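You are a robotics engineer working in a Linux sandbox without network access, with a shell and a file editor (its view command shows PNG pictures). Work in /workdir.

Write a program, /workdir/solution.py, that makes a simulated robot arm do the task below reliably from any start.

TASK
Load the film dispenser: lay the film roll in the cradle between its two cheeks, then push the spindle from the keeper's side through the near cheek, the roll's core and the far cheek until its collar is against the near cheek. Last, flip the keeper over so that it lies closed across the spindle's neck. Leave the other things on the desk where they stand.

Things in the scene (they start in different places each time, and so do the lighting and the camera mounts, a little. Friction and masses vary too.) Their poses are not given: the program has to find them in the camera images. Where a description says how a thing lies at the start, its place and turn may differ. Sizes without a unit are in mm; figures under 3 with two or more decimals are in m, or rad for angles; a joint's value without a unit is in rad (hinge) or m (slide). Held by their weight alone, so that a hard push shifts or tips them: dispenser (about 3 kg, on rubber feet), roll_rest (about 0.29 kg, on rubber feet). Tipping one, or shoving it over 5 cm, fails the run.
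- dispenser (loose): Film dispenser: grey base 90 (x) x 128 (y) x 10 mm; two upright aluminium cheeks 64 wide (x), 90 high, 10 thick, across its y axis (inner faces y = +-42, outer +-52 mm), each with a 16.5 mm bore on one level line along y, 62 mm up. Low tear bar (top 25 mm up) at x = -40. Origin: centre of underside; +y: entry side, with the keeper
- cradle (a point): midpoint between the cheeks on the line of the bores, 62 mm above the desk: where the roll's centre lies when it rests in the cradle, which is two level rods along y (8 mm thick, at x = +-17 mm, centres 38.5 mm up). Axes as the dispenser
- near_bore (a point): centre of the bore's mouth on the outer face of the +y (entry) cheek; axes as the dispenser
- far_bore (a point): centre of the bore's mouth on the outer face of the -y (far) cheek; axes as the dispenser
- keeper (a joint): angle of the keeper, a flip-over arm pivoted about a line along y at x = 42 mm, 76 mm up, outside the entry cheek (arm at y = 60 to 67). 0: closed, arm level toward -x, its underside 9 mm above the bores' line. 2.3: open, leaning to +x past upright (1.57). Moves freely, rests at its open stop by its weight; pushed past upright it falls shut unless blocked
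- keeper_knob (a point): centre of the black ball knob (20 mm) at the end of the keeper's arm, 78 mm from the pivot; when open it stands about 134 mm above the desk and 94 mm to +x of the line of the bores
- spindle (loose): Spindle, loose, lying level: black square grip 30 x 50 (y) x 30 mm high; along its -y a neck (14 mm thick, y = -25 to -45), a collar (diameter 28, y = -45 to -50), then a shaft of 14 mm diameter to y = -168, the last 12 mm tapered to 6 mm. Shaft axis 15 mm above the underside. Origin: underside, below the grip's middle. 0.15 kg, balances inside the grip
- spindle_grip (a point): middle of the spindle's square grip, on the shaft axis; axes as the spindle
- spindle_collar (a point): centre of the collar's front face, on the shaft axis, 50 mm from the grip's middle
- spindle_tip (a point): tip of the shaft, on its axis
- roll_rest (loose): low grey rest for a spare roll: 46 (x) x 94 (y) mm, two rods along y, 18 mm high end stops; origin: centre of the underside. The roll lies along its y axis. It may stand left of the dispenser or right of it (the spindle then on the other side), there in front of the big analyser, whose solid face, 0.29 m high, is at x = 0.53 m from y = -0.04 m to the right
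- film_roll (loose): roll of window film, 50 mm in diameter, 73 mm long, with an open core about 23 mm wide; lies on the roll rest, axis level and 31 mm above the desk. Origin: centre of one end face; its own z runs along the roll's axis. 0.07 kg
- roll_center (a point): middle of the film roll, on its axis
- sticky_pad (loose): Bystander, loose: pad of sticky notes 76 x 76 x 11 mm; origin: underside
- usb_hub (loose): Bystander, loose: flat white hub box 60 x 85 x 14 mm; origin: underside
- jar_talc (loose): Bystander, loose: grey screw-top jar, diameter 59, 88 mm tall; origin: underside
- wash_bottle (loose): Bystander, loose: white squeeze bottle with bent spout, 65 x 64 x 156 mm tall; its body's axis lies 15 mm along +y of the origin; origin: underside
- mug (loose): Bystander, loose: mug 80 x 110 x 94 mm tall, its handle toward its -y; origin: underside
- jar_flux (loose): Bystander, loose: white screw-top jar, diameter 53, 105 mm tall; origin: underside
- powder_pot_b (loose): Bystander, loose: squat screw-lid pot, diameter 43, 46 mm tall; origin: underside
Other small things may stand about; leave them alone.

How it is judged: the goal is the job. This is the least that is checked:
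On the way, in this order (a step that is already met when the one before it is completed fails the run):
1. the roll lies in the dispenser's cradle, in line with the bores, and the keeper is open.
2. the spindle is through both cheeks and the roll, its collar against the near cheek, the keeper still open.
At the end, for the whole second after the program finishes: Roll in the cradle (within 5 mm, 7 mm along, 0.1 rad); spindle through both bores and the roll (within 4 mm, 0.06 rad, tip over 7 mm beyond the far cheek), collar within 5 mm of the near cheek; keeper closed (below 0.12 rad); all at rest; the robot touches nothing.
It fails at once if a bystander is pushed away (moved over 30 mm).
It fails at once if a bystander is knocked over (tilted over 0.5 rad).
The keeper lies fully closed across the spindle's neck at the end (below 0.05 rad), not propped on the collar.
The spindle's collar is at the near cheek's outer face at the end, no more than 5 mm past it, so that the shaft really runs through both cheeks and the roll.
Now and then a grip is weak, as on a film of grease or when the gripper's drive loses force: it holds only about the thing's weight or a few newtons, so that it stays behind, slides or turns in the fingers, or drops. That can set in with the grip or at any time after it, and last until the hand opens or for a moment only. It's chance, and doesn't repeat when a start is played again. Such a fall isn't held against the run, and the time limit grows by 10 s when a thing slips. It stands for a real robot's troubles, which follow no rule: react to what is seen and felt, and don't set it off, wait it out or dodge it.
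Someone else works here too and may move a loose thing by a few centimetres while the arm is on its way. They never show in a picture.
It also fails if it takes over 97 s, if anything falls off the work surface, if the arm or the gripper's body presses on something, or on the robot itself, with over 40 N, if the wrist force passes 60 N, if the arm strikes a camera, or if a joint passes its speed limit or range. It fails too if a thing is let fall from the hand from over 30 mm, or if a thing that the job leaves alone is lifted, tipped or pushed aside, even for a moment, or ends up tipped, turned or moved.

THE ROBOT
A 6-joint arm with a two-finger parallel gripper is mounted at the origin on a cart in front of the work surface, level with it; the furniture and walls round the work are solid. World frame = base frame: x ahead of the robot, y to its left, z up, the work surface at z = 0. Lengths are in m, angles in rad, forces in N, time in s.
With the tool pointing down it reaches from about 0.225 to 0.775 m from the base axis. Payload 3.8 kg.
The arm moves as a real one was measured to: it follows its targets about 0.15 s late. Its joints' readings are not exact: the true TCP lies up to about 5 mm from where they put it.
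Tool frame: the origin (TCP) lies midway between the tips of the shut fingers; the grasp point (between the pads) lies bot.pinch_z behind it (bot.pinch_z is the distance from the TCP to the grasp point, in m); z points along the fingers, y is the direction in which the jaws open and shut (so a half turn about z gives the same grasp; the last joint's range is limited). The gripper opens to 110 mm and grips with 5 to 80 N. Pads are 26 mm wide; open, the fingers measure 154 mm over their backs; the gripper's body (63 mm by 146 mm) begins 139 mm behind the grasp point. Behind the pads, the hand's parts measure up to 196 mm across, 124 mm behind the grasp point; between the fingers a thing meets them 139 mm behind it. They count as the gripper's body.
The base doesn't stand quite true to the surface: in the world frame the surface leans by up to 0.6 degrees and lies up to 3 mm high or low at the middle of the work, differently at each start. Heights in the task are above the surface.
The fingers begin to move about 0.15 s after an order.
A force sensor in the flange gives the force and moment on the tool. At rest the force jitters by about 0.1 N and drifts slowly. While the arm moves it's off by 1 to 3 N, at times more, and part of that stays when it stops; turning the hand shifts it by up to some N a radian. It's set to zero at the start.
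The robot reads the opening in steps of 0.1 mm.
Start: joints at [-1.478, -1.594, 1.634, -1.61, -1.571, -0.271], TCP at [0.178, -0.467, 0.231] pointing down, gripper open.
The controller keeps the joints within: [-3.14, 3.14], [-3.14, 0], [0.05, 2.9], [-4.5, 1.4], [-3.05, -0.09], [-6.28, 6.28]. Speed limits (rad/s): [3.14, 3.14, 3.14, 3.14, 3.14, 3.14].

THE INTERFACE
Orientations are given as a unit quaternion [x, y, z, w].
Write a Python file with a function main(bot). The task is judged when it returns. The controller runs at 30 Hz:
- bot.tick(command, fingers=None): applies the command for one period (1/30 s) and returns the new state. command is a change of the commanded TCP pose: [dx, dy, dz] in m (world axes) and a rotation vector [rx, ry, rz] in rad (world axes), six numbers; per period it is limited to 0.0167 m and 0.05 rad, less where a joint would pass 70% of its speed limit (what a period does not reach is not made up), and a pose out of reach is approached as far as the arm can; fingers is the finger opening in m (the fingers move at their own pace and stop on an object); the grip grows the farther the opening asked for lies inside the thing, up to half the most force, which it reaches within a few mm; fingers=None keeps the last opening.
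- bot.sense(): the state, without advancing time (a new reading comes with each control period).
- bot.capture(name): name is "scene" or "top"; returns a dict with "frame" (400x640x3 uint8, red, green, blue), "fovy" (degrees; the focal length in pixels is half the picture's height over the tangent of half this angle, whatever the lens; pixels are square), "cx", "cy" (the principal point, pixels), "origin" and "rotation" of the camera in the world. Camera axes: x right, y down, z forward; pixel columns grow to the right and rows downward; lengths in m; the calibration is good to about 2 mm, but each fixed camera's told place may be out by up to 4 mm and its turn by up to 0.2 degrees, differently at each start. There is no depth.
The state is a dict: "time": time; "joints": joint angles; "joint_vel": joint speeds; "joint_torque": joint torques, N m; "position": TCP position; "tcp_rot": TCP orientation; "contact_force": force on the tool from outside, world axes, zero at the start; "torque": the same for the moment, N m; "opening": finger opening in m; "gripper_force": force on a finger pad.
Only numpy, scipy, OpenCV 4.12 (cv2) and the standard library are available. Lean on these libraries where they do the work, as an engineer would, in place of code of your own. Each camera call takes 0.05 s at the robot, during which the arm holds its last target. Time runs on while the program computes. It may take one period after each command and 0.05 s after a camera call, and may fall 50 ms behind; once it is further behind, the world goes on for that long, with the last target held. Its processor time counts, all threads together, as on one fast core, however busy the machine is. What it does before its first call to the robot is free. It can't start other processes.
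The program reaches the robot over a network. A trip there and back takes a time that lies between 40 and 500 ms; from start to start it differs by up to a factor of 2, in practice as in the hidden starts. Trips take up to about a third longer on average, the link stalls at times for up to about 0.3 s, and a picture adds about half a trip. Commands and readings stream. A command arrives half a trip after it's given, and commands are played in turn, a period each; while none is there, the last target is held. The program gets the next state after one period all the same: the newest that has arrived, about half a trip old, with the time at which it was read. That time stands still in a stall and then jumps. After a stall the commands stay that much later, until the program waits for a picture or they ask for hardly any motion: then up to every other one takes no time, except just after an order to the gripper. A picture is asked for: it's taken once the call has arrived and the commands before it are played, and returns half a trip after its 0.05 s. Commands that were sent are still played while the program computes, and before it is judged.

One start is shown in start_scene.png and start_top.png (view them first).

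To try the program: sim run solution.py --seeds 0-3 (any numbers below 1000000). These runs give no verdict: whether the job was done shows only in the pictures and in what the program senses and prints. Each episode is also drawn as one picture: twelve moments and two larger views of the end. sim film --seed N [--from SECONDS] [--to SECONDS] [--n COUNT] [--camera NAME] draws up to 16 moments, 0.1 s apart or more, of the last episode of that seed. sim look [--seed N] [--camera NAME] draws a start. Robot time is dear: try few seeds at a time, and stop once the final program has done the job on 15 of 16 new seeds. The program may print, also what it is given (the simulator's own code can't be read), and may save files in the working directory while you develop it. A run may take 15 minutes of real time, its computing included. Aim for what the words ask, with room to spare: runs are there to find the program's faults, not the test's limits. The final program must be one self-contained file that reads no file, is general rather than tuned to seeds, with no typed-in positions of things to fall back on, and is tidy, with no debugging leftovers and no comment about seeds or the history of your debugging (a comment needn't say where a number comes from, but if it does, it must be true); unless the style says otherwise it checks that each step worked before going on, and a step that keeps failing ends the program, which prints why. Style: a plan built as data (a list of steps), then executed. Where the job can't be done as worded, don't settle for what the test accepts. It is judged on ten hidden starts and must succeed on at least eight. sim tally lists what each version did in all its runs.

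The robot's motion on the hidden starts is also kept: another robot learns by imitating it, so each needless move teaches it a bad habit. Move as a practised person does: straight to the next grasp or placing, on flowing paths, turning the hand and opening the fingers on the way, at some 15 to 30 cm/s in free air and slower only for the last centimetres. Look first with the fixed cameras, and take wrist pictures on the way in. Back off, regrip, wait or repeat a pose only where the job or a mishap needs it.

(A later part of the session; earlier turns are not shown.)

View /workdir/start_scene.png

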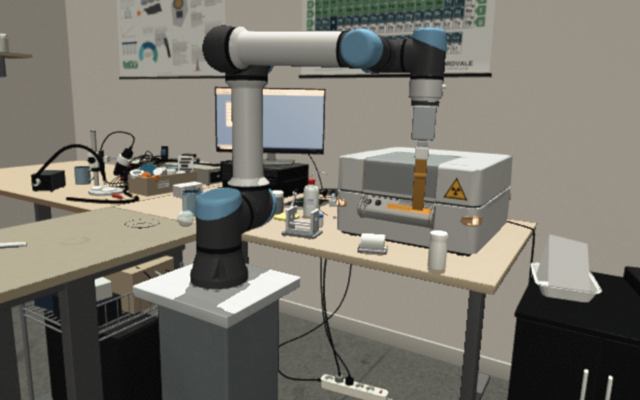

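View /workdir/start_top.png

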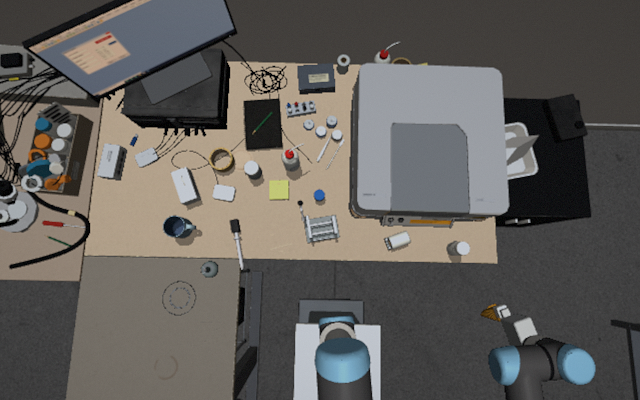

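```bash
cd /workdir && cp solution.py dev/sol_dev.py && wc -l solution.py && sed -n 1,560p solution.py
```

```bash
cd /workdir && sed -n 561,1200p solution.py
```

```text
1128 solution.py
"""Load the film dispenser: roll into the cradle, spindle through it, keeper shut.

Things are found by matching drawings of them to the top camera's pictures. The camera and the arm
disagree by some millimetres, so each picture also measures the arm (its blue wrist cap, and at the
bore the spindle itself). Wrist force guides the spindle in. The job is the list PLAN at the end.
"""
import itertools
from collections import Counter, namedtuple

import cv2
import numpy as np
from scipy.optimize import least_squares
from scipy.spatial import ConvexHull
from scipy.spatial.distance import cdist
from scipy.spatial.transform import Rotation, Slerp

cv2.setNumThreads(1)
MM = 1e-3
X, Y, Z = np.eye(3)


# ---------------------------------------------------------------- poses (4 x 4 matrices)

def pose(position=(0, 0, 0), rotvec=(0, 0, 0)):
    T = np.eye(4)
    T[:3, :3] = cv2.Rodrigues(np.array(rotvec, float))[0]
    T[:3, 3] = position
    return T


def flat(x, y, z, yaw):
    return pose((x, y, z), Z * yaw)


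def apply(T, points):
    return np.asarray(points) @ T[:3, :3].T + T[:3, 3]


def shifted(T, offset):
    return pose(offset) @ T


def leaned(T, rotvec):
    """T turned about its own origin by a rotation given in world axes."""
    return pose(T[:3, 3], rotvec) @ pose(-T[:3, 3]) @ T


def yaw_of(T):
    return np.arctan2(-T[0, 1], T[1, 1])


def turn_between(A, B):
    return Rotation.from_matrix(B[:3, :3] @ A[:3, :3].T).as_rotvec()


def distance(A, B):
    return np.linalg.norm(B[:3, 3] - A[:3, 3])


def partway(A, B, share, turn=0.0):
    """The pose a share of the way from A to B, turning by `turn` about the vertical on the way."""
    rest = turn_between(A, pose(rotvec=-Z * turn) @ B)
    return shifted(leaned(leaned(A, rest * share), Z * turn * share), (B[:3, 3] - A[:3, 3]) * share)


# ---------------------------------------------------------------- shapes (drawn in mm)

class Part:
    """A convex solid of one material. Parts of a lower layer are painted first."""

    def __init__(self, material, points, layer=1):
        self.material, self.layer = material, layer
        self.points = np.array(points, float) * MM
        self.centre = self.points.mean(0)
        planes = ConvexHull(self.points).equations
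        self.planes = planes[np.unique(planes.round(5) + 0.0, axis=0, return_index=True)[1]]
        self.faces = []
        for plane in self.planes:
            on = np.flatnonzero(abs(self.points @ plane[:3] + plane[3]) < 1e-6)
            spokes = self.points[on] - self.points[on].mean(0)
            angles = np.arctan2(spokes @ np.cross(plane[:3], spokes[0]), spokes @ spokes[0])
            self.faces.append(on[np.argsort(angles)])


def box(xs, ys, zs):
    return list(itertools.product(xs, ys, zs))


def rod(x, z, *rings, sides=10):
    """Corners of a round solid along y, given as (y, radius) rings."""
    angles = (np.arange(sides) + 0.5) * 2 * np.pi / sides
    return [(x + r * np.sin(a), y, z + r * np.cos(a)) for y, r in rings for a in angles]


DISPENSER = [
    Part("base", box((-45, 45), (-64, 64), (0, 10)), 0),
    Part("bar", box((-41.5, -38.5), (-42, 42), (10, 25))),
    Part("cheek", box((-32, 32), (-52, -42), (10, 90))),
    Part("cheek", box((-32, 32), (42, 52), (10, 90))),
    Part("cheek", box((32, 52), (42, 52), (62, 90))),
    Part("hub", rod(42, 76, (52, 8), (60, 8), sides=8)),
    Part("rod", rod(-17, 38.5, (-42, 4), (42, 4), sides=6)),
    Part("rod", rod(17, 38.5, (-42, 4), (42, 4), sides=6))]
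KEEPER = [
    Part("arm", box((-70, 6), (-3.5, 3.5), (-5, 5))),
    Part("black", rod(-78, 0, (-10, 3), (-5, 9), (5, 9), (10, 3), sides=8))]
ROLL = [                                                # origin: the roll's middle
    Part("film", rod(0, 0, (-36, 25.2), (36, 25.2), sides=20)),
    Part("core", rod(0, 0, (-36.5, 14), (-35.8, 14))),
    Part("core", rod(0, 0, (36.5, 14), (35.8, 14)))]
REST = [                                                # origin: the middle of the roll on it
    Part("base", box((-23, 23), (-47, 47), (-31, -25)), -2),
    Part("rod", rod(-16, -23, (-42, 3), (42, 3), sides=6), -1),
    Part("rod", rod(16, -23, (-42, 3), (42, 3), sides=6), -1),
    Part("bar", box((-23, 23), (-47, -42), (-25, -13)), 0),
    Part("bar", box((-23, 23), (42, 47), (-25, -13)), 0)]
SPINDLE = [                                             # origin: the grip's middle
    Part("black", box((-15, 15), (-25, 25), (-15, 15))),
    Part("steel", rod(0, 0, (-25, 7.2), (-45, 7.2))),
    Part("steel", rod(0, 0, (-45, 14.3), (-50, 14.3))),
    Part("steel", rod(0, 0, (-50, 7.2), (-100, 7.2))),
    Part("steel", rod(0, 0, (-100, 7.2), (-156, 7.2), (-168, 3)))]
FINGER = [Part("hand", [(x, y, z) for x in (-13, 13)
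                        for y, z in ((0, 0), (2, 0), (21, -38), (36, -78), (40, -118), (0, -120))])]
MOUNT = [Part("hand", box((-14.5, 14.5), (12, 43), (-143, -118)))]
BODY = [Part("hand", box((-31.5, 31.5), (-73, 73), (-233, -158)))]
WRIST_CAP = np.array([(x + r * np.cos(a), r * np.sin(a), z + slant * np.cos(a))     # x outward, z up from the TCP
                      for x, r, z, slant in ((0, 34.8, 391.7, -1.4), (2, 36, 383.7, 0), (2, 39.1, 361, -17.2))
                      for a in np.arange(32) * np.pi / 16]) * MM

CRADLE = pose(Z * 0.062)
MOUTH = pose((0, 0.052, 0.062))
KEEPER_OPEN = 2.3
SPINDLE_REACH = 0.168                                   # from the grip's middle to the tip
HOME = 0.118                                            # the tip's depth in the bores with the collar at the cheek
COLLAR_PLAY = 0.003                                     # any farther out, the collar props the keeper
SPINDLE_AXIS = np.outer(np.linspace(0.015, -0.16, 12), Y)
ROLL_AXIS = np.outer(np.linspace(-0.02, 0.02, 3), Y)
DOWN = pose(rotvec=np.array([1, 1, 0]) * np.pi / 2 ** 0.5)     # fingers down, jaws along x
HALF_TURN = pose(rotvec=Z * np.pi)
DESK = np.array([(0.39, -0.5), (0.69, 0.62)])           # the part of the desk that is searched
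ANALYSER = np.array([0.53, -0.04, 0.29])                # its front, left, top corner


def keeper_pose(dispenser, angle):
    return dispenser @ pose((0.042, 0.0635, 0.076), Y * angle)


def in_bore(dispenser, depth, sag=0.0, swing=0.0):
    """The spindle's pose with its tip at a depth in the bores, its grip sunk and swung aside by angles."""
    return dispenser @ MOUTH @ pose(rotvec=(-sag, 0, swing)) @ pose(Y * (SPINDLE_REACH - depth))


def natural_sag(depth):
    """How far a spindle that is let go tilts: until it binds in the near bore, unless the far one holds it."""
    return 0.24 if depth < 0.097 else 0.015


# A scene is a list of (parts, pose).

def empty_scene(T, keeper=KEEPER_OPEN):
    return [(DISPENSER, T), (KEEPER, keeper_pose(T, keeper))]


def loaded_scene(T, keeper=KEEPER_OPEN):
    return empty_scene(T, keeper) + [(ROLL, T @ CRADLE)]


def finished_scene(T, keeper=0.0):
    return loaded_scene(T, keeper) + [(SPINDLE[:3], in_bore(T, HOME))]


def hand_scene(T, opening):
    jaws = [T @ side @ pose(Y * opening / 2) for side in (np.eye(4), HALF_TURN)]
    return [(parts, jaw) for parts in (FINGER, MOUNT) for jaw in jaws] + [(BODY, T)]


def corners(scene):
    return np.vstack([apply(T, part.points) for parts, T in scene for part in parts])


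def edge_points(parts):
    pairs = np.array([part.points[[a, b]] for part in parts for face in part.faces
                      for a, b in zip(face, np.roll(face, 1))])
    return np.unique(np.linspace(pairs[:, 0], pairs[:, 1], 7).reshape(-1, 3).round(4), axis=0)


JAW_EDGES, BODY_EDGES = edge_points(FINGER + MOUNT), edge_points(BODY)


class Posture:
    """Where the arm's joints lie for a TCP pose; `limbs` are (end, end, radius) capsules from the wrist down."""

    def __init__(self, T):
        tool, shoulder = T[:3, 2], 0.1625 * Z
        wrist = T[:3, 3] - 0.345 * tool
        self.heading = np.arctan2(wrist[1], wrist[0]) - np.arcsin(min(0.133 / np.hypot(*wrist[:2]), 1))
        left = np.array([-np.sin(self.heading), np.cos(self.heading), 0])
        outward = np.cross(tool, left)
        outward /= np.linalg.norm(outward)
        knuckle = wrist - 0.1 * outward
        span = knuckle - 0.133 * left - shoulder
        self.stretch = np.linalg.norm(span)
        along = (self.stretch ** 2 + 0.425 ** 2 - 0.392 ** 2) / (2 * self.stretch)
        across = np.sqrt(max(0.425 ** 2 - along ** 2, 0))
        elbow = shoulder + (along * span + across * np.cross(span, left)) / self.stretch
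        self.cap = T[:3, 3] + WRIST_CAP @ np.array([outward, np.cross(outward, tool), -tool])
        self.limbs = [(wrist + 0.085 * tool, wrist - 0.02 * tool, 0.043),
                      (wrist, knuckle - 0.025 * outward, 0.043),
                      (knuckle - 0.02 * left, knuckle - 0.16 * left, 0.043),
                      (shoulder + span, elbow, 0.043),
                      (elbow - 0.02 * left, elbow + 0.17 * left, 0.066),
                      (elbow + 0.138 * left, shoulder + 0.138 * left, 0.062),
                      (shoulder, shoulder + 0.17 * left, 0.068),
                      (0.02 * Z, 0.17 * Z, 0.066)]


# ---------------------------------------------------------------- pictures

# Brightness and two colour differences; colour weighs more, as shadows hardly change it.
CHANNELS = np.array([[1 / 3, 1 / 3, 1 / 3], [1.0, 0, -1.0], [-0.5, 1.0, -0.5]], np.float32).T
# How grey, how bright and how dark each material looks beside the desk.
LOOKS = {None: (0, 0, 0), "base": (.9, 0, .1), "bar": (.9, 0, 0), "cheek": (1, .8, 0), "rod": (.8, .4, 0),
         "arm": (.7, 0, 0), "hub": (.7, 0, .6), "black": (.4, 0, .7), "film": (.6, .8, 0), "core": (0, 0, .2),
         "steel": (1, .3, 0)}


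class Picture:
    """A camera picture, with a mask `clear` of what the robot leaves to be seen."""

    def __init__(self, shot, hand, opening):
        self.frame = shot["frame"].astype(np.float32)
        self.origin = np.array(shot["origin"], float)
        self.rotation = Rotation.from_quat(shot["rotation"]).as_matrix()
        self.focal = len(self.frame) / 2 / np.tan(np.radians(shot["fovy"]) / 2)
        self.centre = np.array([shot["cx"], shot["cy"]])
        self.clear = np.ones(self.frame.shape[:2], np.uint8)
        for *ends, radius in Posture(hand).limbs:
            depth = ((np.array(ends) - self.origin) @ self.rotation[:, 2]).min()
            cv2.line(self.clear, *self.pixels(ends).tolist(), 0, int(2 * radius * self.focal / depth) + 2)
        for piece in hand_scene(hand, opening):
            outline = cv2.convexHull(self.pixels(corners([piece])))
            cv2.fillConvexPoly(self.clear, outline, 0)
            cv2.polylines(self.clear, [outline], True, 0, 3)

    def project(self, points):
        q = (np.asarray(points) - self.origin) @ self.rotation
        return q[..., :2] / q[..., 2:] * self.focal + self.centre

    def pixels(self, points):
        return np.rint(self.project(points)).astype(np.int32)

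    def point_at(self, pixel, height):
        ray = self.rotation @ np.append((pixel - self.centre) / self.focal, 1)
        return self.origin + ray * (height - self.origin[2]) / ray[2]

    def shows(self, points):
        """The share of the points that the robot does not hide."""
        u, v = np.clip(self.pixels(points), 0, np.subtract(self.clear.shape[::-1], 1)).T
        return self.clear[v, u].mean()

    def would_show(self, points, hand, opening):
        """The share of the points that would be seen with the hand at another pose."""
        limbs = Posture(hand).limbs[:4] + [(*apply(hand, [(0, -0.045, -0.195), (0, 0.045, -0.195)]), 0.042)]
        finger = np.array([(0, opening / 2 + 0.008, -0.01), (0, opening / 2 + 0.025, -0.14)])
        limbs += [(*apply(hand, finger * (1, side, 1)), 0.02) for side in (-1, 1)]
        a, b, radii = map(np.array, zip(*limbs))
        balls, rays = np.linspace(a, b, 9) - self.origin, points - self.origin
        along = balls @ (rays / np.linalg.norm(rays, axis=1)[:, None]).T
        return ((balls ** 2).sum(2)[..., None] - along ** 2 > (radii[:, None] + 0.005) ** 2).all((0, 1)).mean()

    def paint(self, scene, corner, size, fine):
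        """Number every visible face and draw the numbers, `fine` samples to a pixel."""
        placed = [(part, T) for parts, T in scene for part in parts]
        placed.sort(key=lambda p: (p[0].layer, -np.linalg.norm(apply(p[1], p[0].centre) - self.origin)))
        labels = np.zeros((size[1] * fine, size[0] * fine), np.uint8)
        materials, normals = [None], [np.zeros(3)]
        for part, T in placed:
            eye = (self.origin - T[:3, 3]) @ T[:3, :3]
            uv = (self.project(apply(T, part.points)) - corner + 0.5) * fine - 0.5
            uv = np.rint(uv * 16).astype(np.int32)
            for i in np.flatnonzero(part.planes[:, :3] @ eye + part.planes[:, 3] > 0):
                cv2.fillConvexPoly(labels, uv[part.faces[i]], len(materials), shift=4)
                materials.append(part.material)
                normals.append(T[:3, :3] @ part.planes[i, :3])
        return labels, materials, np.array(normals)

    def looks(self, width):
        """Maps of how grey, bright and dark the pixels are, without anything wider than `width` pixels."""
        (u0, v0), (u1, v1) = np.sort(self.pixels(np.c_[DESK, (0, 0)]), axis=0)
        patch = np.s_[v0:v1, u0:u1]
        ratio = (self.frame + 2) / np.median(self.frame[patch][self.clear[patch] > 0][::5] + 2, axis=0)
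        level = ratio @ CHANNELS[:, 0]
        maps = np.dstack([np.log(ratio[..., 2] / ratio[..., 0]) * 4, (level - 1.03) * 3, (0.65 - level) * 4])
        maps = np.clip(maps, 0, 1) * self.clear[..., None]
        return cv2.morphologyEx(maps, cv2.MORPH_TOPHAT, np.ones((width, width), np.uint8))

    def arm_offset(self, hand):
        """How far the blue wrist cap is seen from where the arm's readings put it, or None."""
        cap, half, zoom = Posture(hand).cap, 28, 4
        middle = cap[:32].mean(0)
        patch = cv2.getRectSubPix(self.frame, (2 * half + 1,) * 2, self.project(middle).tolist())
        hue = patch / (patch.sum(2, keepdims=True) + 10)
        own = np.median(hue[half - 4:half + 5, half - 4:half + 5], axis=(0, 1))
        contrast = own[2] - own[0]
        if contrast < 0.04:
            return None
        unlike = cv2.resize(np.linalg.norm(hue - own, axis=2), None, fx=zoom, fy=zoom, interpolation=cv2.INTER_CUBIC)
        blob = cv2.morphologyEx((unlike < 0.055).astype(np.uint8), cv2.MORPH_OPEN,
                                cv2.getStructuringElement(cv2.MORPH_ELLIPSE, (21, 21)))
        outlines = [c for c in cv2.findContours(blob, cv2.RETR_EXTERNAL, cv2.CHAIN_APPROX_NONE)[0]
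                    if cv2.pointPolygonTest(c, (half * zoom, half * zoom), False) > 0]
        if not outlines:
            return None
        self.outline = outline = (outlines[0][::5, 0] + 0.5) / zoom - 0.5 - half + self.project(middle)
        sides = ConvexHull(self.project(cap)).equations
        found = least_squares(lambda shift: ((outline - shift) @ sides[:, :2].T + sides[:, 2]).max(1),
                              np.zeros(2), loss="soft_l1", f_scale=0.3)
        if np.median(abs(found.fun)) > 1:
            return None
        return self.point_at(self.project(middle) + found.x, middle[2]) - middle


def slopes(image):
    return np.stack([image[:-1, 1:] - image[:-1, :-1], image[1:, :-1] - image[:-1, :-1]])


class Window:
    """The piece of a picture round a scene (or its first `focus` items), compared with drawings by their edges."""
    FINE, BLUR, MARGIN = 6, 0.55, 5

    def __init__(self, picture, scene, focus=None):
        self.picture = picture
        uv = picture.pixels(corners(scene[:focus]))
        limit = np.array(picture.clear.shape[::-1])
        self.corner = np.clip(uv.min(0) - self.MARGIN, 0, limit - 8)
        end = np.clip(uv.max(0) + self.MARGIN + 1, self.corner + 8, limit)
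        self.size = end - self.corner
        area = np.s_[self.corner[1]:end[1], self.corner[0]:end[0]]
        self.clear = np.tile(picture.clear[area][:-1, :-1].ravel(), 2).astype(np.float32)
        image = picture.frame[area] @ CHANNELS
        self.edges = slopes(image * (100 / np.percentile(image[..., 0], 70))).reshape(-1, 3)
        self.materials = sorted({part.material for parts, _ in scene for part in parts})
        rows, columns = np.indices(self.size[::-1] * self.FINE) // self.FINE
        self.cell = rows * self.size[0] + columns

    def draw(self, scene, colours=None):
        """Edges of the drawing: one channel for each shading term of each material, or in given colours."""
        labels, materials, normals = self.picture.paint(scene, self.corner, self.size, self.FINE)
        terms = np.zeros((256, len(self.materials), 4), np.float32)
        for i, material in enumerate(materials[1:], 1):
            terms[i, self.materials.index(material)] = 1, *normals[i]
        terms = terms.reshape(256, -1)
        if colours is None:
            count, drawn = len(materials), labels > 0
            cover = np.bincount(self.cell[drawn] * count + labels[drawn], minlength=self.size.prod() * count)
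            image = cover.reshape(*self.size[::-1], count).astype(np.float32) @ terms[:count] / self.FINE ** 2
        else:
            image = cv2.LUT(cv2.merge([labels] * 3), (terms @ colours)[None])
            image = cv2.resize(image, self.size.tolist(), interpolation=cv2.INTER_AREA)
        return slopes(cv2.GaussianBlur(image, (5, 5), self.BLUR)).reshape(len(self.edges), -1)

    def match(self, scene):
        """Choose the colours that suit the picture best; gives the share of its edges that they explain."""
        basis = self.draw(scene)
        ridge = np.diag(np.tile([0.01, 0.1, 0.1, 0.1], len(self.materials)))
        self.weight = self.clear
        for _ in range(3):
            weighted = basis.T * self.weight
            self.colours = np.linalg.solve(weighted @ basis + ridge, weighted @ self.edges).astype(np.float32)
            self.error = self.edges - basis @ self.colours
            self.weight = self.clear / (1 + (self.error ** 2).sum(1) / 10 ** 2)
        near = np.minimum(abs(basis[:, ::4]).sum(1) * 10, 1) * self.clear
        before, after = (near @ np.linalg.norm(edges, axis=1) for edges in (self.edges, self.error))
        return (before - after) / (before + 100)

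    def misfit(self, scene):
        """What a scene leaves unexplained in the whole window, for choosing between scenes."""
        self.match(scene)
        return self.clear @ np.linalg.norm(self.error, axis=1) + 1


def fit(picture, scene_at, steps, start=0.0, focus=None):
    """Gauss-Newton fit of scene_at(values) to a picture; a value's step should move the drawing by about 1 mm."""
    steps = np.array(steps, float)
    x = np.divide(start, steps)
    window = Window(picture, scene_at(x * steps), focus)
    for _ in range(10):
        score = window.match(scene_at(x * steps))
        J = np.array([window.draw(scene_at((x + e) * steps), window.colours)
                      - window.draw(scene_at((x - e) * steps), window.colours) for e in np.eye(len(x))]) / 2
        weighted = (J * window.weight[:, None]).reshape(len(x), -1)
        move = np.linalg.solve(weighted @ J.reshape(len(x), -1).T + 2 * np.eye(len(x)), weighted @ window.error.ravel())
        x += np.clip(1.4 * move, -3, 3)
        if abs(move).max() < 0.08:
            break
    return x * steps, score


def refine(picture, scene_at, T, focus=None):
    """Fit the place and turn on the desk of scene_at(T); gives (pose, score)."""
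    def moved(d):
        return shifted(leaned(T, Z * d[2]), (d[0], d[1], 0))

    d, score = fit(picture, lambda d: scene_at(moved(d)), (MM, MM, 0.015), focus=focus)
    return moved(d), score


def search(picture, maps, scene_at, centre, reach, yaws, shrink=1, count=1):
    """Template search for scene_at(pose) within `reach` (x, y) of `centre`; gives the best (likeness, pose) pairs."""
    middle = picture.project(centre)
    bounds = picture.project(centre + np.array(box((-reach[0], reach[0]), (-reach[1], reach[1]), (0,)))) - middle
    low = np.floor(bounds.min(0) / shrink).astype(int) * shrink
    high = np.ceil(bounds.max(0) / shrink).astype(int) * shrink
    scores = []
    for yaw in yaws:
        scene = scene_at(flat(*centre, yaw))
        uv = picture.pixels(corners(scene))
        corner = uv.min(0) - 3
        cells = (uv.max(0) + 4 - corner) // shrink + 1
        labels, materials, normals = picture.paint(scene, corner, cells * shrink, 4)
        looks = np.array([LOOKS[material] for material in materials], np.float32)
        looks[:, 1] *= np.clip(normals[:, 2] * 3 - 2, 0, 1)
        template = cv2.resize(looks[labels], cells.tolist(), interpolation=cv2.INTER_AREA)
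        if shrink == 1:                                 # near enough to tell which part the robot hides
            template *= cv2.warpAffine(picture.clear, np.c_[np.eye(2), -corner], cells.tolist())[..., None]
        size = cells * shrink + high - low
        area = cv2.warpAffine(maps, np.c_[np.eye(2), -(corner + low)], size.tolist(), flags=cv2.INTER_NEAREST)
        area = cv2.resize(area, (size // shrink).tolist(), interpolation=cv2.INTER_AREA)
        area, template = (cv2.GaussianBlur(image, (3, 3), 0.6) for image in (area, template))
        scores.append(cv2.matchTemplate(area, template, cv2.TM_CCOEFF_NORMED))
    best, turn, found = np.max(scores, 0), np.argmax(scores, 0), []
    for _ in range(count):
        v, u = np.unravel_index(best.argmax(), best.shape)
        place = picture.point_at(middle + low + np.array([u, v]) * shrink, centre[2])
        found.append((best[v, u], flat(*place, yaws[turn[v, u]])))
        cv2.circle(best, (int(u), int(v)), 8 // shrink, -1, -1)
    return found


# How to look for a thing: its drawing, its height, its range and step of turns, its greatest width in pixels,
# and the least likeness and score that count as finding it.
Kind = namedtuple("Kind", "scene_at height turns step width likeness score")
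EMPTY_DISPENSER = Kind(empty_scene, 0.0, 0.75, 0.15, 31, 0.65, 0.24)
LOADED_DISPENSER = EMPTY_DISPENSER._replace(scene_at=loaded_scene)
FINISHED_DISPENSER = EMPTY_DISPENSER._replace(scene_at=finished_scene)
RESTING_ROLL = Kind(lambda T: [(ROLL, T), (REST, T)], 0.031, np.pi / 2, np.pi / 12, 19, 0.8, 0.3)
LOOSE_ROLL = RESTING_ROLL._replace(scene_at=lambda T: [(ROLL, T)], height=0.026)
LYING_SPINDLE = Kind(lambda T: [(SPINDLE, T)], 0.015, np.pi, np.pi / 24, 13, 0.62, 0.3)


def locate(picture, kind, near=None, familiar=0.0):
    """The pose of a thing, anywhere on the desk or near a pose; None if it is not seen. `familiar` looks are ignored."""
    if near is None:
        centre, reach, yaws = DESK.mean(0), np.ptp(DESK, axis=0) / 2, np.arange(-kind.turns, kind.turns, kind.step)
    else:
        centre, reach, yaws = near[:2, 3], (0.06, 0.06), yaw_of(near) + kind.step * np.arange(-4, 5)
    maps, centre, found = np.maximum(picture.looks(kind.width) - familiar, 0), np.append(centre, kind.height), []
    for rough, T in search(picture, maps, kind.scene_at, centre, reach, yaws, 2, 3 if near is None else 2):
        finer = yaw_of(T) + kind.step / 3 * np.arange(-2, 3)
        (likeness, T), = search(picture, maps, kind.scene_at, T[:3, 3], (0.012, 0.012), finer)
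        window = Window(picture, kind.scene_at(T))
        starts = [T @ pose(offset) for offset in box((-0.0025, 0, 0.0025), (-0.0025, 0, 0.0025), (0,))]
        starts = sorted(((window.match(kind.scene_at(start)), start) for start in starts), key=lambda s: -s[0])
        found.append((2 * likeness + rough + starts[0][0], likeness, starts[:2]))
    _, likeness, starts = max(found, key=lambda f: f[0])
    T, score = max((refine(picture, kind.scene_at, start) for _, start in starts), key=lambda f: f[1])
    print("  #locate", T[:3, 3].round(4), round(yaw_of(T), 3), round(likeness, 2), round(score, 2), round(picture.shows(corners(kind.scene_at(T))), 2), np.round([f[0] / 2 for f in found], 2))
    return T if score > kind.score and likeness > (kind.likeness if near is None else 0.5) else None


# ---------------------------------------------------------------- keeping clear

CRUISE = 0.13                   # the TCP's height on its way, above cheeks, jars and mug
TIP_CLEARANCE = 0.0065          # the least height of a fingertip above the desk
OVER_DESK = 0.42                # the least x at which a load that drops still lands on the desk
BACK_X, BACK_Z = 0.68, 0.156    # behind this x may stand things as tall as the wash bottle
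BULGES = (0.3, 0.8, 1, 0.8, 0.3), (1, 1, 0.7, 0.35, 0), (0, 0.35, 0.7, 1, 1), (1, 1, 1, 1, 1)
VIEWS = [(np.array([back, aside, 0]), np.array([lean, tip, 0]))
         for back in (0, -0.03, -0.06) for aside in (0, -0.03, -0.06, -0.1, 0.05, 0.1)
         for lean in (0, 0.15, 0.3, 0.42, -0.2, -0.35) for tip in (0, -0.2)]


def from_analyser(points):
    outside = (points - ANALYSER) * (-1, 1, 1)
    return np.linalg.norm(np.maximum(outside, 0), axis=-1) + np.minimum(outside.max(-1), 0)


class Room:
    """Gaps that the hand, a load (points in the hand's frame, with a radius) and the wrist leave to things."""

    def __init__(self, dispenser, opening, load=np.zeros((1, 3)), radius=0.0):
        self.to_dispenser = np.linalg.inv(dispenser)
        self.keeper = apply(keeper_pose(dispenser, KEEPER_OPEN), np.outer((-0.078, -0.05, -0.025), X))
        jaw = JAW_EDGES + Y * opening / 2
        self.opening, self.hand = opening, np.vstack([jaw, jaw * (1, -1, 1), BODY_EDGES])
        self.load, self.radius = load, radius

    def gaps_of(self, points):
        """To the analyser, the dispenser's frame and its keeper."""
        outside = abs(apply(self.to_dispenser, points) - (0.004, 0.002, 0)) - (0.048, 0.064, 0.09)
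        return np.array([from_analyser(points).min(), outside.max(1).min(), cdist(points, self.keeper).min() - 0.014])

    def hand_gaps(self, T):
        return self.gaps_of(apply(T, self.hand))

    def load_gaps(self, T):
        return self.gaps_of(apply(T, self.load)) - self.radius

    def gaps(self, T):
        posture = Posture(T)
        wrist = np.vstack([np.linspace(a, b, 6) for a, b, _ in posture.limbs[:3]])
        x, _, z = apply(T, self.load).T
        back = np.maximum(BACK_X - x, z - BACK_Z)[z > 0.1].min(initial=1) - self.radius
        return np.r_[self.hand_gaps(T), self.load_gaps(T), back, from_analyser(wrist).min() - 0.053, 0.8 - posture.stretch]

    def wanted(self, *ends):
        """The gaps to keep on a way: ample ones, or those at its ends where they are smaller."""
        return np.minimum(0.018, np.min([self.gaps(T) for T in ends], axis=0)) - 2 * MM

    def shortfall(self, poses, wanted, give_up=np.inf):
        """By how much the way through the poses falls short of the wanted gaps."""
        worst = 0
        for A, B in zip(poses, poses[1:]):
            for T in (B, partway(A, B, 0.5)):
                worst = max(worst, (wanted - self.gaps(T)).max())
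                if worst >= give_up:
                    return worst
        return worst

    def lifted(self, T, height):
        """T raised, and drawn toward the robot if the analyser is close."""
        gap = min(self.hand_gaps(T)[0], self.load_gaps(T)[0])
        return shifted(T, Z * height - X * np.clip(0.018 - gap, 0, 0.03))

    def grasp(self, thing, along, depth):
        """A hand pose in the thing's frame, as upright as its surroundings allow; None if there is no room."""
        options = itertools.product(np.arange(-5, 6) * 0.05, np.arange(-10, 11) * 0.05)
        widest, best = -0.008, None
        for pitch, bank in sorted(options, key=lambda o: abs(o[0]) + 2 * abs(o[1])):
            grasp = pose(Y * along, Y * bank) @ pose(rotvec=X * pitch) @ pose(-Z * depth) @ DOWN
            lowest = apply(thing @ grasp, self.hand)[:, 2].min()
            grasp = grasp @ pose(-Z * max(TIP_CLEARANCE - lowest, 0))
            gap = self.hand_gaps(thing @ grasp).min()
            if gap > widest:
                widest, best = gap, grasp
            if gap > 2 * MM:
                break
        print("  #grasp", round(pitch, 2), round(bank, 2))
        return best

    def route(self, start, goal, last_joint):
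        """Poses of the most direct clear way to the goal, above the things on the desk."""
        a, b = start[:2, 1], goal[:2, 1]
        short = np.arctan2(a[0] * b[1] - a[1] * b[0], a @ b)
        last_joint += Posture(goal).heading - Posture(start).heading
        turns = [turn for turn in (short, short - np.copysign(2 * np.pi, short)) if abs(last_joint - turn) < 5.7]
        wanted, least, best = self.wanted(start, goal), np.inf, None
        span = np.linalg.norm(goal[:2, 3] - start[:2, 3])
        if span < 0.07 and abs(short) < 0.8 and short in turns and self.shortfall([start, goal], wanted) == 0:
```

```text
            return [goal]
        ramp = 0.03 / max(span, 0.1)
        shares = np.linspace(ramp, 1 - ramp, 5)
        ways = []
        for rise, back, bulge in itertools.product((0, 0.06), (0, 0.025, 0.05, 0.09, 0.14), BULGES):
            points = start[:3, 3] + np.outer(shares, goal[:3, 3] - start[:3, 3])
            points[:, 2] = np.maximum(points[:, 2], CRUISE + rise)
            points[:, 0] = np.maximum(points[:, 0] - back * np.array(bulge), np.minimum(points[:, 0], OVER_DESK))
            length = np.linalg.norm(np.diff(np.vstack([start[:3, 3], points, goal[:3, 3]]), axis=0), axis=1).sum()
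            if back or bulge is BULGES[0]:
                ways += [(length + (0.1 + 0.03 * late) * abs(turn), points, turn, timing)
                         for turn in turns for late, timing in enumerate(((0, 0.25, 0.5, 0.75, 0.95), (0, 0.1, 0.4, 0.7, 1)))]
        for _, points, turn, timing in sorted(ways, key=lambda way: way[0]):
            poses = [partway(start, goal, share, turn) for share in timing]
            for T, point in zip(poses, points):
                T[:3, 3] = point
            shortfall = self.shortfall([start, *poses, goal], wanted, least)
            if shortfall < least:
                least, best = shortfall, poses + [goal]
            if least == 0:
                break
        if least: print("  #route short", round(least, 4))
        return best

    def viewpoint(self, top, start, hover, points, share, closeness, nearest=0.0):
        """The handiest pose near `hover` at which the robot leaves a share of the points open to the top camera."""
        def effort(view):
            offset, lean = view
            return (distance(start, shifted(hover, offset)) + closeness * np.linalg.norm(offset)
                    + 0.25 * np.linalg.norm(lean))

        wanted, most, best = self.wanted(hover), -1, hover
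        for offset, lean in sorted(VIEWS, key=effort):
            T = shifted(leaned(hover, lean), offset)
            T[2, 3] = max(T[2, 3], min(T[2, 3] + 0.9 * np.linalg.norm(offset), CRUISE))
            seen = top.would_show(points, T, self.opening) if T[0, 3] >= min(nearest, hover[0, 3]) else -1
            if seen > most and self.shortfall([hover, T], wanted) == 0:
                most, best = seen, T
                chosen = offset, lean, round(seen, 2)  #dev
                if seen >= share:
                    break
        print('  #view', *chosen)
        return best


# ---------------------------------------------------------------- the arm

RATE = 30
FAST, TURN_RATE = 0.28, 1.3     # m/s and rad/s in free air


class Setback(Exception):
    """A step did not work; the plan is taken up again at `resume`, or else at the same step."""

    def __init__(self, why, resume=None):
        super().__init__(why)
        self.resume = resume


class Slipped(Exception):
    """The fingers have closed on less than the thing they should hold."""


def flowing(start, legs, blend):
    """Poses, one a period, along (pose, speed) legs, with start, corners and stop rounded off over `blend` seconds."""
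    poses, times = [start], [0]
    for T, speed in legs:
        turn = np.linalg.norm(turn_between(poses[-1], T))
        times.append(times[-1] + max(distance(poses[-1], T) / speed, turn / TURN_RATE, 1e-3))
        poses.append(T)
    poses = np.array(poses)
    window = np.hanning(int(blend * RATE) + 3)[1:-1]
    t = np.clip(np.arange(1 - len(window), np.ceil(times[-1] * RATE) + len(window)) / RATE, 0, times[-1])
    quats = Slerp(times, Rotation.from_matrix(poses[:, :3, :3]))(t).as_quat()
    quats[1:] *= np.cumprod(np.sign((quats[1:] * quats[:-1]).sum(1)))[:, None]
    tracks = [np.interp(t, times, track) for track in poses[:, :3, 3].T] + list(quats.T)
    tracks = np.array([np.convolve(track, window / window.sum(), "valid") for track in tracks]).T[1:]
    path = np.tile(np.eye(4), (len(tracks), 1, 1))
    path[:, :3, 3], path[:, :3, :3] = tracks[:, :3], Rotation.from_quat(tracks[:, 3:]).as_matrix()
    return path


class Arm:
    def __init__(self, bot):
        self.bot = bot
        self.state = bot.sense()
        self.target = self.measured()
        self.fingers = self.state["opening"]
        self.held_width = 0.0

    def measured(self):
        return pose(self.state["position"], Rotation.from_quat(self.state["tcp_rot"]).as_rotvec())

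    def tick(self, T=None):
        T = self.target if T is None else T
        self.state = self.bot.tick(np.r_[T[:3, 3] - self.target[:3, 3], turn_between(self.target, T)], self.fingers)
        self.target = T
        if self.state["opening"] < self.held_width - 0.007:
            self.held_width = 0.0
            raise Slipped

    def wait(self, seconds):
        for _ in range(round(seconds * RATE)):
            self.tick()

    def move(self, legs, fingers=None, delay=0.0, blend=0.4):
        """Follow the legs; the fingers go to their new opening `delay` seconds after the start."""
        for i, T in enumerate(flowing(self.target, legs, blend)):
            if fingers is not None and i >= delay * RATE:
                self.fingers = fingers
            self.tick(T)

    def settle(self):
        """Wait until the readings show the arm at rest on its target."""
        for _ in range(2 * RATE):
            if distance(self.measured(), self.target) < 0.3 * MM:
                return
            self.tick()

    def rest_force(self):
        self.settle()
        forces = []
        for _ in range(6):
            self.tick()
            forces.append(self.state["contact_force"])
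        return np.mean(forces, axis=0)

    def grip(self, width):
        """Close firmly on a thing; from now on every period checks that it is still there."""
        self.fingers, self.held_width = width - 0.012, width
        self.wait(0.4)

    def release(self, opening):
        self.fingers, self.held_width = opening, 0.0
        self.wait(0.25)


# ---------------------------------------------------------------- the job

# How a thing is taken: where along its axis, how far the fingertips pass the axis, its width, the opening
# on the way in, and the points that a last look has to show.
Take = namedtuple("Take", "name along depth width opening marks")
TAKE_ROLL = Take("roll", 0.0, 0.010, 0.050, 0.068, corners([(ROLL[:1], np.eye(4))]))
TAKE_SPINDLE = Take("spindle", -0.011, 0.005, 0.030, 0.050, SPINDLE_AXIS[:8])
AIM_HEIGHTS = 0, 0.005, -0.0025, 0.0025                 # for each try at the bore


class Job:
    """What is known of the things, in the top camera's reckoning, and the steps that act on them."""

    def __init__(self, bot):
        self.bot, self.arm = bot, Arm(bot)
        self.top = None                 # the latest picture from above
        self.offset = np.zeros(3)       # where the camera sees the arm, less where the arm says it is
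        self.sightings = 0
        self.dispenser = None
        self.kinds = {"roll": RESTING_ROLL, "spindle": LYING_SPINDLE}
        self.lying = {}                 # name -> the pose in which the thing was last seen lying
        self.first_top, self.first_places = None, {}
        self.grasp = None               # the hand's pose in the frame of the thing it holds
        self.spindle_place = None       # the spindle's pose and grasp when it was first taken
        self.bore = None                # the dispenser's pose in the arm's reckoning, for the held spindle
        self.bore_offset = None         # as `offset`, measured on the held spindle before the bore
        self.depth = 0.0                # of the spindle's tip in the bores
        self.misses = 0
        self.keeper = KEEPER_OPEN
        self.first = []                 # legs by which the hand gets clear at the start of its next way

    # ------------------------------------------------------------ helpers

    def for_arm(self, T):
        return shifted(T, -self.offset)

    def room(self, opening, *load):
        return Room(self.for_arm(self.dispenser), opening, *load)

    def picture(self, camera):
        return Picture(self.bot.capture(camera), shifted(self.arm.target, self.offset), self.arm.fingers)

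    def look(self):
        """Take a picture from above, and measure the arm in it."""
        self.arm.wait(0.15)
        self.top = self.picture("top")
        offset = self.top.arm_offset(self.arm.target)
        if offset is not None:
            self.sightings += 1
            self.offset = self.offset + (offset - self.offset) / min(self.sightings, 2)
        print("  #look %.1f" % self.bot.sense()["time"], None if offset is None else (offset * 1e3).round(1))

    def travel(self, goal, room):
        """Get clear and go to the goal in one move, setting the fingers to the room's opening if they are empty."""
        first, self.first = self.first, []
        start = first[-1][0] if first else self.arm.target
        legs = [(T, FAST) for T in room.route(start, goal, self.arm.state["joints"][5])]
        self.arm.move(first + legs, None if self.arm.held_width else room.opening, 0.7 if first else 0)

    def nearer_way_round(self, thing, grasp):
        """The grasp or its twin half a turn away, whichever is nearer to the hand."""
        return min((grasp, grasp @ HALF_TURN), key=lambda g: np.linalg.norm(turn_between(self.arm.target, thing @ g)))

    def unbanked(self):
        """The present grasp with the thing turned about its axis so that the jaws are level."""
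        jaws = self.grasp[:3, 1] * np.sign(self.grasp[0, 1])
        return pose(rotvec=Y * np.arctan2(jaws[2], jaws[0])) @ self.grasp

    def stand_back(self):
        """Draw the empty hand back from the desk and look at all of it."""
        spot = pose((0.3, np.clip(self.arm.target[1, 3], -0.3, 0.3), 0.19))
        self.travel(spot @ self.nearer_way_round(spot, DOWN), self.room(self.arm.fingers))
        self.look()

    def track_dispenser(self, kind):
        """Whether the latest picture shows the dispenser as that kind, where it was or wherever it has gone."""
        T, score = refine(self.top, kind.scene_at, self.dispenser)
        print("  #track", (T[:2, 3] - self.dispenser[:2, 3]).round(4), round(yaw_of(T) - yaw_of(self.dispenser), 3), round(score, 2), round(self.top.shows(corners(kind.scene_at(T))), 2))
        if score < kind.score or distance(T, self.dispenser) > 2.5 * MM:
            T = locate(self.top, kind, self.dispenser)
        elif self.top.shows(corners(kind.scene_at(T))) < 0.95:
            return True
        if T is not None:
            self.dispenser = T
        return T is not None

    def roll_is_seated(self):
        cradle = self.dispenser @ CRADLE

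        def scene_at(T):
            return [(ROLL, T)] + empty_scene(self.dispenser)

        T, _ = refine(self.top, scene_at, cradle, focus=1)
        window, error = Window(self.top, scene_at(cradle), focus=1), np.linalg.inv(cradle) @ T
        there = window.misfit(scene_at(T)) < 0.96 * window.misfit(empty_scene(self.dispenser))
        print("  #seated", error[:2, 3].round(4), round(yaw_of(error), 3), round(window.misfit(scene_at(T)) / window.misfit(empty_scene(self.dispenser)), 2))
        return there and abs(error[0, 3]) < 0.005 and abs(yaw_of(error)) < 0.1

    def sight(self, take):
        """Find a thing in the latest picture, near where it should be if that is known, else anywhere."""
        kind, first_place, familiar = self.kinds[take.name], self.first_places[take.name], 0.0
        if first_place is not None:                     # leave out whatever else lay on the desk at the start
            familiar = self.first_top.looks(kind.width)
            outline = cv2.convexHull(self.top.pixels(corners(kind.scene_at(first_place))))
            cv2.fillConvexPoly(familiar, outline, (0, 0, 0))
            cv2.polylines(familiar, [outline], True, (0, 0, 0), 5)
        self.lying[take.name] = locate(self.top, kind, self.lying[take.name], familiar)
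        if self.lying[take.name] is None:
            raise Setback(f"the {take.name} is not to be seen")

    def grasp_for(self, take, room):
        thing = self.for_arm(self.lying[take.name])
        grasp = room.grasp(thing, take.along, take.depth)
        if grasp is None:
            self.lying[take.name] = None
            raise Setback(f"the hand has no room at the {take.name}")
        return thing, self.nearer_way_round(thing, grasp)

    def approach(self, take):
        """Go to a thing and look at it again from close by, as it may have been moved."""
        room = self.room(take.opening)
        thing, grasp = self.grasp_for(take, room)
        hover = shifted(thing @ grasp, Z * (take.width / 2 + take.depth + 0.035))
        self.travel(room.viewpoint(self.top, self.arm.target, hover, apply(thing, take.marks), 0.75, 2.0), room)
        self.look()
        self.sight(take)

    def take(self, take):
        """Come down on a thing along the fingers and grip it."""
        room = self.room(take.opening)
        thing, self.grasp = self.grasp_for(take, room)
        hand = thing @ self.grasp
        above = hand @ pose(-Z * (take.width / 2 + take.depth + 0.018))
        way = [above]
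        if room.shortfall([self.arm.target, above], np.minimum(room.wanted(self.arm.target, above), 0.005)) > 0:
            way = room.route(self.arm.target, above, self.arm.state["joints"][5])
        self.arm.move([(T, 0.18) for T in way] + [(hand, 0.09)])
        self.arm.grip(take.width)

    def carrying(self, take, axis, radius):
        return self.room(take.width, apply(np.linalg.inv(self.grasp), axis), radius)

    def put_spindle_back(self):
        """Lay the spindle where it was first taken, in a light grip that lets it turn level if it hangs."""
        room = self.carrying(TAKE_SPINDLE, SPINDLE_AXIS, 0.012)
        place, grasp = self.spindle_place
        hand = place @ (grasp if grasp[0, 1] * self.grasp[0, 1] > 0 else grasp @ HALF_TURN)
        self.travel(room.lifted(hand, 0.08), room)
        self.arm.held_width = 0.0
        self.arm.move([(shifted(hand, Z * 0.02), 0.08), (shifted(hand, Z * 0.003), 0.04)], TAKE_SPINDLE.width - 0.001)
        self.arm.release(TAKE_SPINDLE.opening)
        self.first = [(hand @ pose(-Z * 0.05), 0.15)]

    def hand_at(self, depth):
        return in_bore(self.bore, depth) @ self.grasp

    def sight_held_spindle(self):
        """Where the top camera sees the held spindle, less where the arm puts it; None if it is not there."""
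        held = shifted(self.arm.target @ np.linalg.inv(self.grasp), self.offset)

        def scene_at(d):
            return [(SPINDLE, shifted(held, (d[0], d[1], 0)))]

        window = Window(self.top, scene_at((0, 0)))
        starts = [(held[:2, :2] @ (x, y)) for x in (-0.004, 0, 0.004) for y in np.arange(-3, 4) * 0.004]
        start = max(starts, key=lambda d: window.match(scene_at(d)))
        d, score = fit(self.top, scene_at, (MM, MM), start)
        along = d @ held[:2, 1]
        print("  #held", (d @ held[:2, :2] * 1e3).round(1), round(score, 2), round(self.top.shows(apply(held, SPINDLE_AXIS[4:])), 2), round(self.arm.state["opening"], 4))
        if score < 0.15 or abs(along) > 0.012:
            return None
        return self.offset + (*(d - along / 2 * held[:2, 1]), 0)   # the picture is less sure along the shaft

    def sight_spindle_in_bore(self, depths, swings, gain):
        """The (depth, swing) of the spindle that was let go in the bores; None unless it explains `gain` of the view."""
        around = loaded_scene(self.dispenser, self.keeper)

        def scene_at(place, sag=None):
            sag = natural_sag(place[0]) if sag is None else sag
            return [(SPINDLE[:3], in_bore(self.dispenser, place[0], sag, place[1]))] + around

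        window = Window(self.top, scene_at((depths[0], 0))[:1] + scene_at((depths[-1], 0)), focus=2)
        start = min(itertools.product(depths, swings), key=lambda place: window.misfit(scene_at(place)))
        place, _ = fit(self.top, lambda place: scene_at(place, natural_sag(start[0])), (MM, 0.01), start, focus=1)
        window = Window(self.top, scene_at(place), focus=1)
        print("  #in bore", place.round(4), round(window.misfit(scene_at(place)) / window.misfit(around), 2))
        return place if window.misfit(scene_at(place)) < (1 - gain) * window.misfit(around) else None

    def sight_sag(self, depth, swing):
        """The tilt of the spindle in the bores, from the side if the camera there can see its grip."""
        guess = natural_sag(depth)
        if guess < 0.1:
            return guess
        side, sags = self.picture("scene"), np.arange(0.04, 0.35, 0.02)
        scenes = [[(SPINDLE[:3], in_bore(self.dispenser, depth, sag, swing))] for sag in sags]
        window = Window(side, scenes[0] + scenes[-1])
        scores = np.array([window.match(scene) for scene in scenes])
        print("  #sag", scores.round(2), side.shows(corners(scenes[-1])))
        return sags[scores.argmax()] if scores.max() > 0.2 and side.shows(corners(scenes[-1])) > 0.7 else guess

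    # ------------------------------------------------------------ steps

    def survey(self):
        self.top = self.picture("top")
        self.dispenser = locate(self.top, EMPTY_DISPENSER)
        if self.dispenser is None:
            raise Setback("the dispenser is not to be seen")
        self.lying = {name: locate(self.top, kind) for name, kind in self.kinds.items()}
        self.first_top, self.first_places = self.top, dict(self.lying)

    def pick_roll(self):
        if self.lying["roll"] is None:
            self.kinds["roll"] = LOOSE_ROLL
            self.stand_back()
            if self.track_dispenser(LOADED_DISPENSER) and self.roll_is_seated():
                raise Setback("the roll has fallen into the cradle", Job.pick_spindle)
            self.sight(TAKE_ROLL)
        self.approach(TAKE_ROLL)
        self.take(TAKE_ROLL)

    def lay_roll(self):
        room = self.carrying(TAKE_ROLL, ROLL_AXIS, 0.028)
        self.first = [(room.lifted(self.arm.target, 0.04), 0.12)]

        def seated():
            cradle = self.for_arm(self.dispenser) @ CRADLE
            return min((cradle @ way @ self.unbanked() for way in (np.eye(4), HALF_TURN)),
                       key=lambda T: np.linalg.norm(turn_between(self.arm.target, T)))

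        for share in (0.6, 1.0):
            marks = corners(empty_scene(self.for_arm(self.dispenser)))
            view = room.viewpoint(self.top, self.arm.target, shifted(seated(), Z * 0.07), marks, share, 1.2, OVER_DESK)
            self.travel(view, room)
            self.look()
            if self.track_dispenser(EMPTY_DISPENSER):
                break
        else:
            raise Setback("the dispenser is not to be seen")
        hand = seated()
        self.arm.held_width = 0.0
        # A lighter grip lets the roll give way in the fingers if it meets anything.
        self.arm.move([(shifted(hand, Z * 0.07), 0.2), (shifted(hand, Z * 0.05), 0.08), (shifted(hand, Z * 0.005), 0.07)],
                      TAKE_ROLL.width - 0.003)
        kept = self.arm.state["gripper_force"] > 0.5
        self.arm.release(TAKE_ROLL.opening)
        self.first = [(shifted(hand, Z * 0.06), 0.18)]
        self.lying["roll"] = None
        if not kept:
            raise Setback("the roll has left the fingers", Job.pick_roll)

    def pick_spindle(self):
        if self.lying["spindle"] is None:
            self.stand_back()
            self.sight(TAKE_SPINDLE)
        self.approach(TAKE_SPINDLE)
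        if self.top.shows(corners([(ROLL, self.dispenser @ CRADLE)])) > 0.9:
            if self.track_dispenser(LOADED_DISPENSER) and not self.roll_is_seated():
                raise Setback("the roll does not lie in the cradle", Job.pick_roll)
        self.take(TAKE_SPINDLE)
        if self.spindle_place is None:
            self.spindle_place = self.arm.target @ np.linalg.inv(self.grasp), self.grasp
        self.first = [(self.carrying(TAKE_SPINDLE, SPINDLE_AXIS, 0.012).lifted(self.arm.target, 0.06), 0.15)]
        self.grasp = self.unbanked()

    def line_up(self):
        """Bring the spindle before the bore, tip raised so that the arm hides neither, and measure both."""
        room = self.carrying(TAKE_SPINDLE, SPINDLE_AXIS, 0.012)
        middle = shifted(in_bore(self.for_arm(self.dispenser), -0.025), Z * 0.05) @ pose(-Y * 0.08)
        options = sorted(itertools.product((0.3, 0.38, 0.46, 0.55), np.arange(0, 0.8, 0.15)), key=lambda o: 2 * o[0] + o[1])
        views = [middle @ pose(rotvec=Z * twist) @ pose(rotvec=-X * lean) @ pose(Y * 0.08) for lean, twist in options]

        def merit(T):
            hand = T @ self.grasp
            seen = self.top.would_show(apply(T, SPINDLE_AXIS[5:]), hand, room.opening)
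            return min(seen, 0.85) - (room.gaps(hand).min() < 0.012)

        self.travel(max(views, key=merit) @ self.grasp, room)
        self.look()
        seated = self.track_dispenser(LOADED_DISPENSER) and self.roll_is_seated()
        offset = self.sight_held_spindle()
        if not seated:
            self.put_spindle_back()
            raise Setback("the roll does not lie in the cradle", Job.pick_roll)
        if offset is None:
            self.put_spindle_back()
            raise Setback("the spindle has shifted in the fingers", Job.pick_spindle)
        self.bore_offset = offset
        self.bore = shifted(self.dispenser, Z * AIM_HEIGHTS[self.misses] - offset)
        self.depth = -0.007
        self.arm.move([(self.hand_at(-0.018), 0.12), (self.hand_at(self.depth), 0.05)])

    def push_spindle(self):
        """Feed the spindle in, giving way to side forces, until it meets a stop."""
        rest, axes = self.arm.rest_force(), self.bore[:3, :3]
        force, speed, blocked = np.zeros(3), 0.0, False
        for n in range(25 * RATE):
            force += 0.3 * ((self.arm.state["contact_force"] - rest) @ axes - force)
            side = force * (1, 0, 1)
            blocked = force[1] > 4 + 0.7 * np.linalg.norm(side)
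            if blocked or self.depth > HOME + 0.014:
                break
            # Slowly where the tip enters each cheek and where the collar arrives.
            pace = np.interp(self.depth, (0.012, 0.020, 0.082, 0.090, 0.111, 0.115), (0.012, 0.045, 0.045, 0.014, 0.014, 0.005))
            speed += 0.25 * (pace * np.clip(1.5 - np.linalg.norm(side) / 4, 0.15, 1) - speed)
            self.depth += speed / RATE
            self.bore = self.bore @ pose(np.clip((side - np.clip(side, -0.9, 0.9)) * 0.0008, -0.002, 0.002) / RATE)
            self.arm.tick(self.hand_at(self.depth))
            if n == 0: b0 = self.bore
            if n % 12 == 0 and np.linalg.norm(force) > 1.2: print("  #d %.1f" % (self.depth * 1e3), force.round(1), ((np.linalg.inv(b0) @ self.bore)[:3, 3] * 1e3).round(1))
        reached = self.depth - (self.arm.measured()[:3, 3] - self.arm.target[:3, 3]) @ axes[:, 1]
        print("  #pushed %.1f" % self.arm.state["time"], blocked, round(reached, 4), round(self.depth, 4), force.round(1), ((np.linalg.inv(b0) @ self.bore)[:3, 3] * 1e3).round(1) if n else 0)
        if blocked and reached < HOME - 0.016:
            self.arm.move([(self.hand_at(-0.025), 0.06)])
            self.misses += 1
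            if self.misses == 2:
                self.put_spindle_back()
            raise Setback(f"the spindle has stopped {reached / MM:.0f} mm in",
                          Job.pick_spindle if self.misses == 2 else Job.line_up)
        self.arm.release(TAKE_SPINDLE.opening)
        self.first = [(shifted(self.arm.target, Z * 0.04 + axes[:, 1] * 0.012), 0.15)]
        if not blocked or reached < HOME - 0.007:
            raise Setback("the collar was not felt to reach the cheek", Job.retake_spindle)

    def close_keeper(self):
        """Hook the far finger behind the knob, carry it over the top and draw back while it falls."""
        opening, dispenser = 0.08, self.for_arm(self.dispenser)
        upright = self.nearer_way_round(dispenser, DOWN)

        def behind(angle, gap=0.0, aside=0.0):
            knob = apply(keeper_pose(np.eye(4), angle), -0.078 * X)
            lead = 0.006 * (KEEPER_OPEN - angle)
            return dispenser @ pose(knob + (0.01 + gap - opening / 2, aside, lead - 0.015)) @ upright

        beside = behind(KEEPER_OPEN, 0.012, 0.036)
        if distance(self.arm.target, beside) > 0.12:
            self.travel(beside, self.room(opening))
        first, self.first = self.first, []
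        sweep = [(behind(angle), 0.11) for angle in np.arange(KEEPER_OPEN - 0.2, 1.2, -0.2)]
        away = shifted(sweep[-1][0], Z * 0.035 - X * 0.16)
        self.arm.move(first + [(beside, 0.2), (behind(KEEPER_OPEN, 0.012), 0.14), (behind(KEEPER_OPEN), 0.07),
                               *sweep, (away, 0.24)], opening, 0.4 if first else 0, blend=0.3)

    def inspect(self):
        self.look()
        if not self.track_dispenser(FINISHED_DISPENSER):
            self.stand_back()
            if not any(map(self.track_dispenser, (FINISHED_DISPENSER, LOADED_DISPENSER))):
                raise Setback("the dispenser is not to be seen")
        window = Window(self.top, finished_scene(self.dispenser, KEEPER_OPEN))
        shut, opened = (window.misfit(finished_scene(self.dispenser, angle)) for angle in (0, KEEPER_OPEN))
        self.keeper = 0.0 if shut < opened else KEEPER_OPEN
        place = self.sight_spindle_in_bore(np.arange(HOME - 0.012, HOME + 0.003, 0.002), (0,), 0.04)
        print("  #keeper", round(shut / opened, 2))
        if place is None or place[0] < HOME - COLLAR_PLAY:
            raise Setback("the collar is not at the cheek", Job.retake_spindle)
        if self.keeper:
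            raise Setback("the keeper is still open", Job.close_keeper)

    def retake_spindle(self):
        """After a slip in the bores: see how far in the spindle is, and take it again to push on."""
        self.stand_back()
        self.track_dispenser(LOADED_DISPENSER)
        place = self.sight_spindle_in_bore(np.arange(0.008, HOME + 0.003, 0.005), (-0.07, 0, 0.07), 0.08)
        if place is None and not self.keeper:
            raise Setback("the spindle is not to be seen under the keeper", Job.inspect)
        if place is None:
            self.lying["spindle"] = None
            raise Setback("the spindle is not in the bores", Job.pick_spindle)
        self.depth, swing = place
        if self.depth > HOME - COLLAR_PLAY:
            raise Setback("the spindle is home after all", Job.close_keeper if self.keeper else Job.inspect)
        self.bore = shifted(self.dispenser, -self.bore_offset)
        spindle = in_bore(self.bore, self.depth, self.sight_sag(self.depth, swing), swing)
        grasp = pose(-Y * 0.004) @ DOWN
        self.grasp = self.nearer_way_round(spindle, shifted(grasp, -Z * np.clip(spindle[2, 3] - 0.018, 0, 0.009)))
        hand = spindle @ self.grasp
        self.travel(hand @ pose(-Z * 0.07), self.room(TAKE_SPINDLE.opening))
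        self.arm.move([(hand, 0.09)])
        self.arm.grip(TAKE_SPINDLE.width)
        self.arm.move([(self.hand_at(self.depth), 0.04)])

    def after_slip(self, step):
        """The step to go back to when a thing has left the fingers."""
        fell_from = shifted(self.arm.measured() @ np.linalg.inv(self.grasp), self.offset)
        self.first = []
        self.arm.wait(0.4)
        if step in (Job.push_spindle, Job.retake_spindle):
            self.arm.release(TAKE_SPINDLE.opening)
            self.first = [(shifted(self.arm.target, Z * 0.05), 0.15)]
            return Job.retake_spindle
        name = "roll" if step in (Job.pick_roll, Job.lay_roll) else "spindle"
        below = flat(*fell_from[:2, 3], self.kinds[name].height, yaw_of(fell_from))
        if name == "roll" and distance(below, self.lying[name]) > 0.035:
            self.kinds[name] = LOOSE_ROLL
        self.lying[name] = below if fell_from[2, 3] < 0.09 and distance(below, self.dispenser) > 0.12 else None
        return Job.pick_roll if name == "roll" else Job.pick_spindle


Step = namedtuple("Step", "name action then")
PLAN = [
    Step("find the things", Job.survey, Job.pick_roll),
    Step("pick up the roll", Job.pick_roll, Job.lay_roll),
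    Step("lay the roll in the cradle", Job.lay_roll, Job.pick_spindle),
    Step("pick up the spindle", Job.pick_spindle, Job.line_up),
    Step("line the spindle up with the bores", Job.line_up, Job.push_spindle),
    Step("push the spindle home", Job.push_spindle, Job.close_keeper),
    Step("close the keeper", Job.close_keeper, Job.inspect),
    Step("check the result", Job.inspect, None),
    Step("take the spindle again in the bores", Job.retake_spindle, Job.push_spindle)]
TRIES = 4


def main(bot):
    job, steps, failures = Job(bot), {step.action: step for step in PLAN}, Counter()
    action = PLAN[0].action
    while action is not None:
        step = steps[action]
        try:
            step.action(job)
            action = step.then
            continue
        except Slipped:
            why, action = "the thing has left the fingers", job.after_slip(step.action)
        except Setback as setback:
            why, action = setback, setback.resume or step.action
        failures[step.name] += 1
        print(f"{step.name}: {why}")
        if failures[step.name] >= TRIES:
            print(f"Stopping: '{step.name}' has failed {TRIES} times.")
            return
    print("The dispenser is loaded.")
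```

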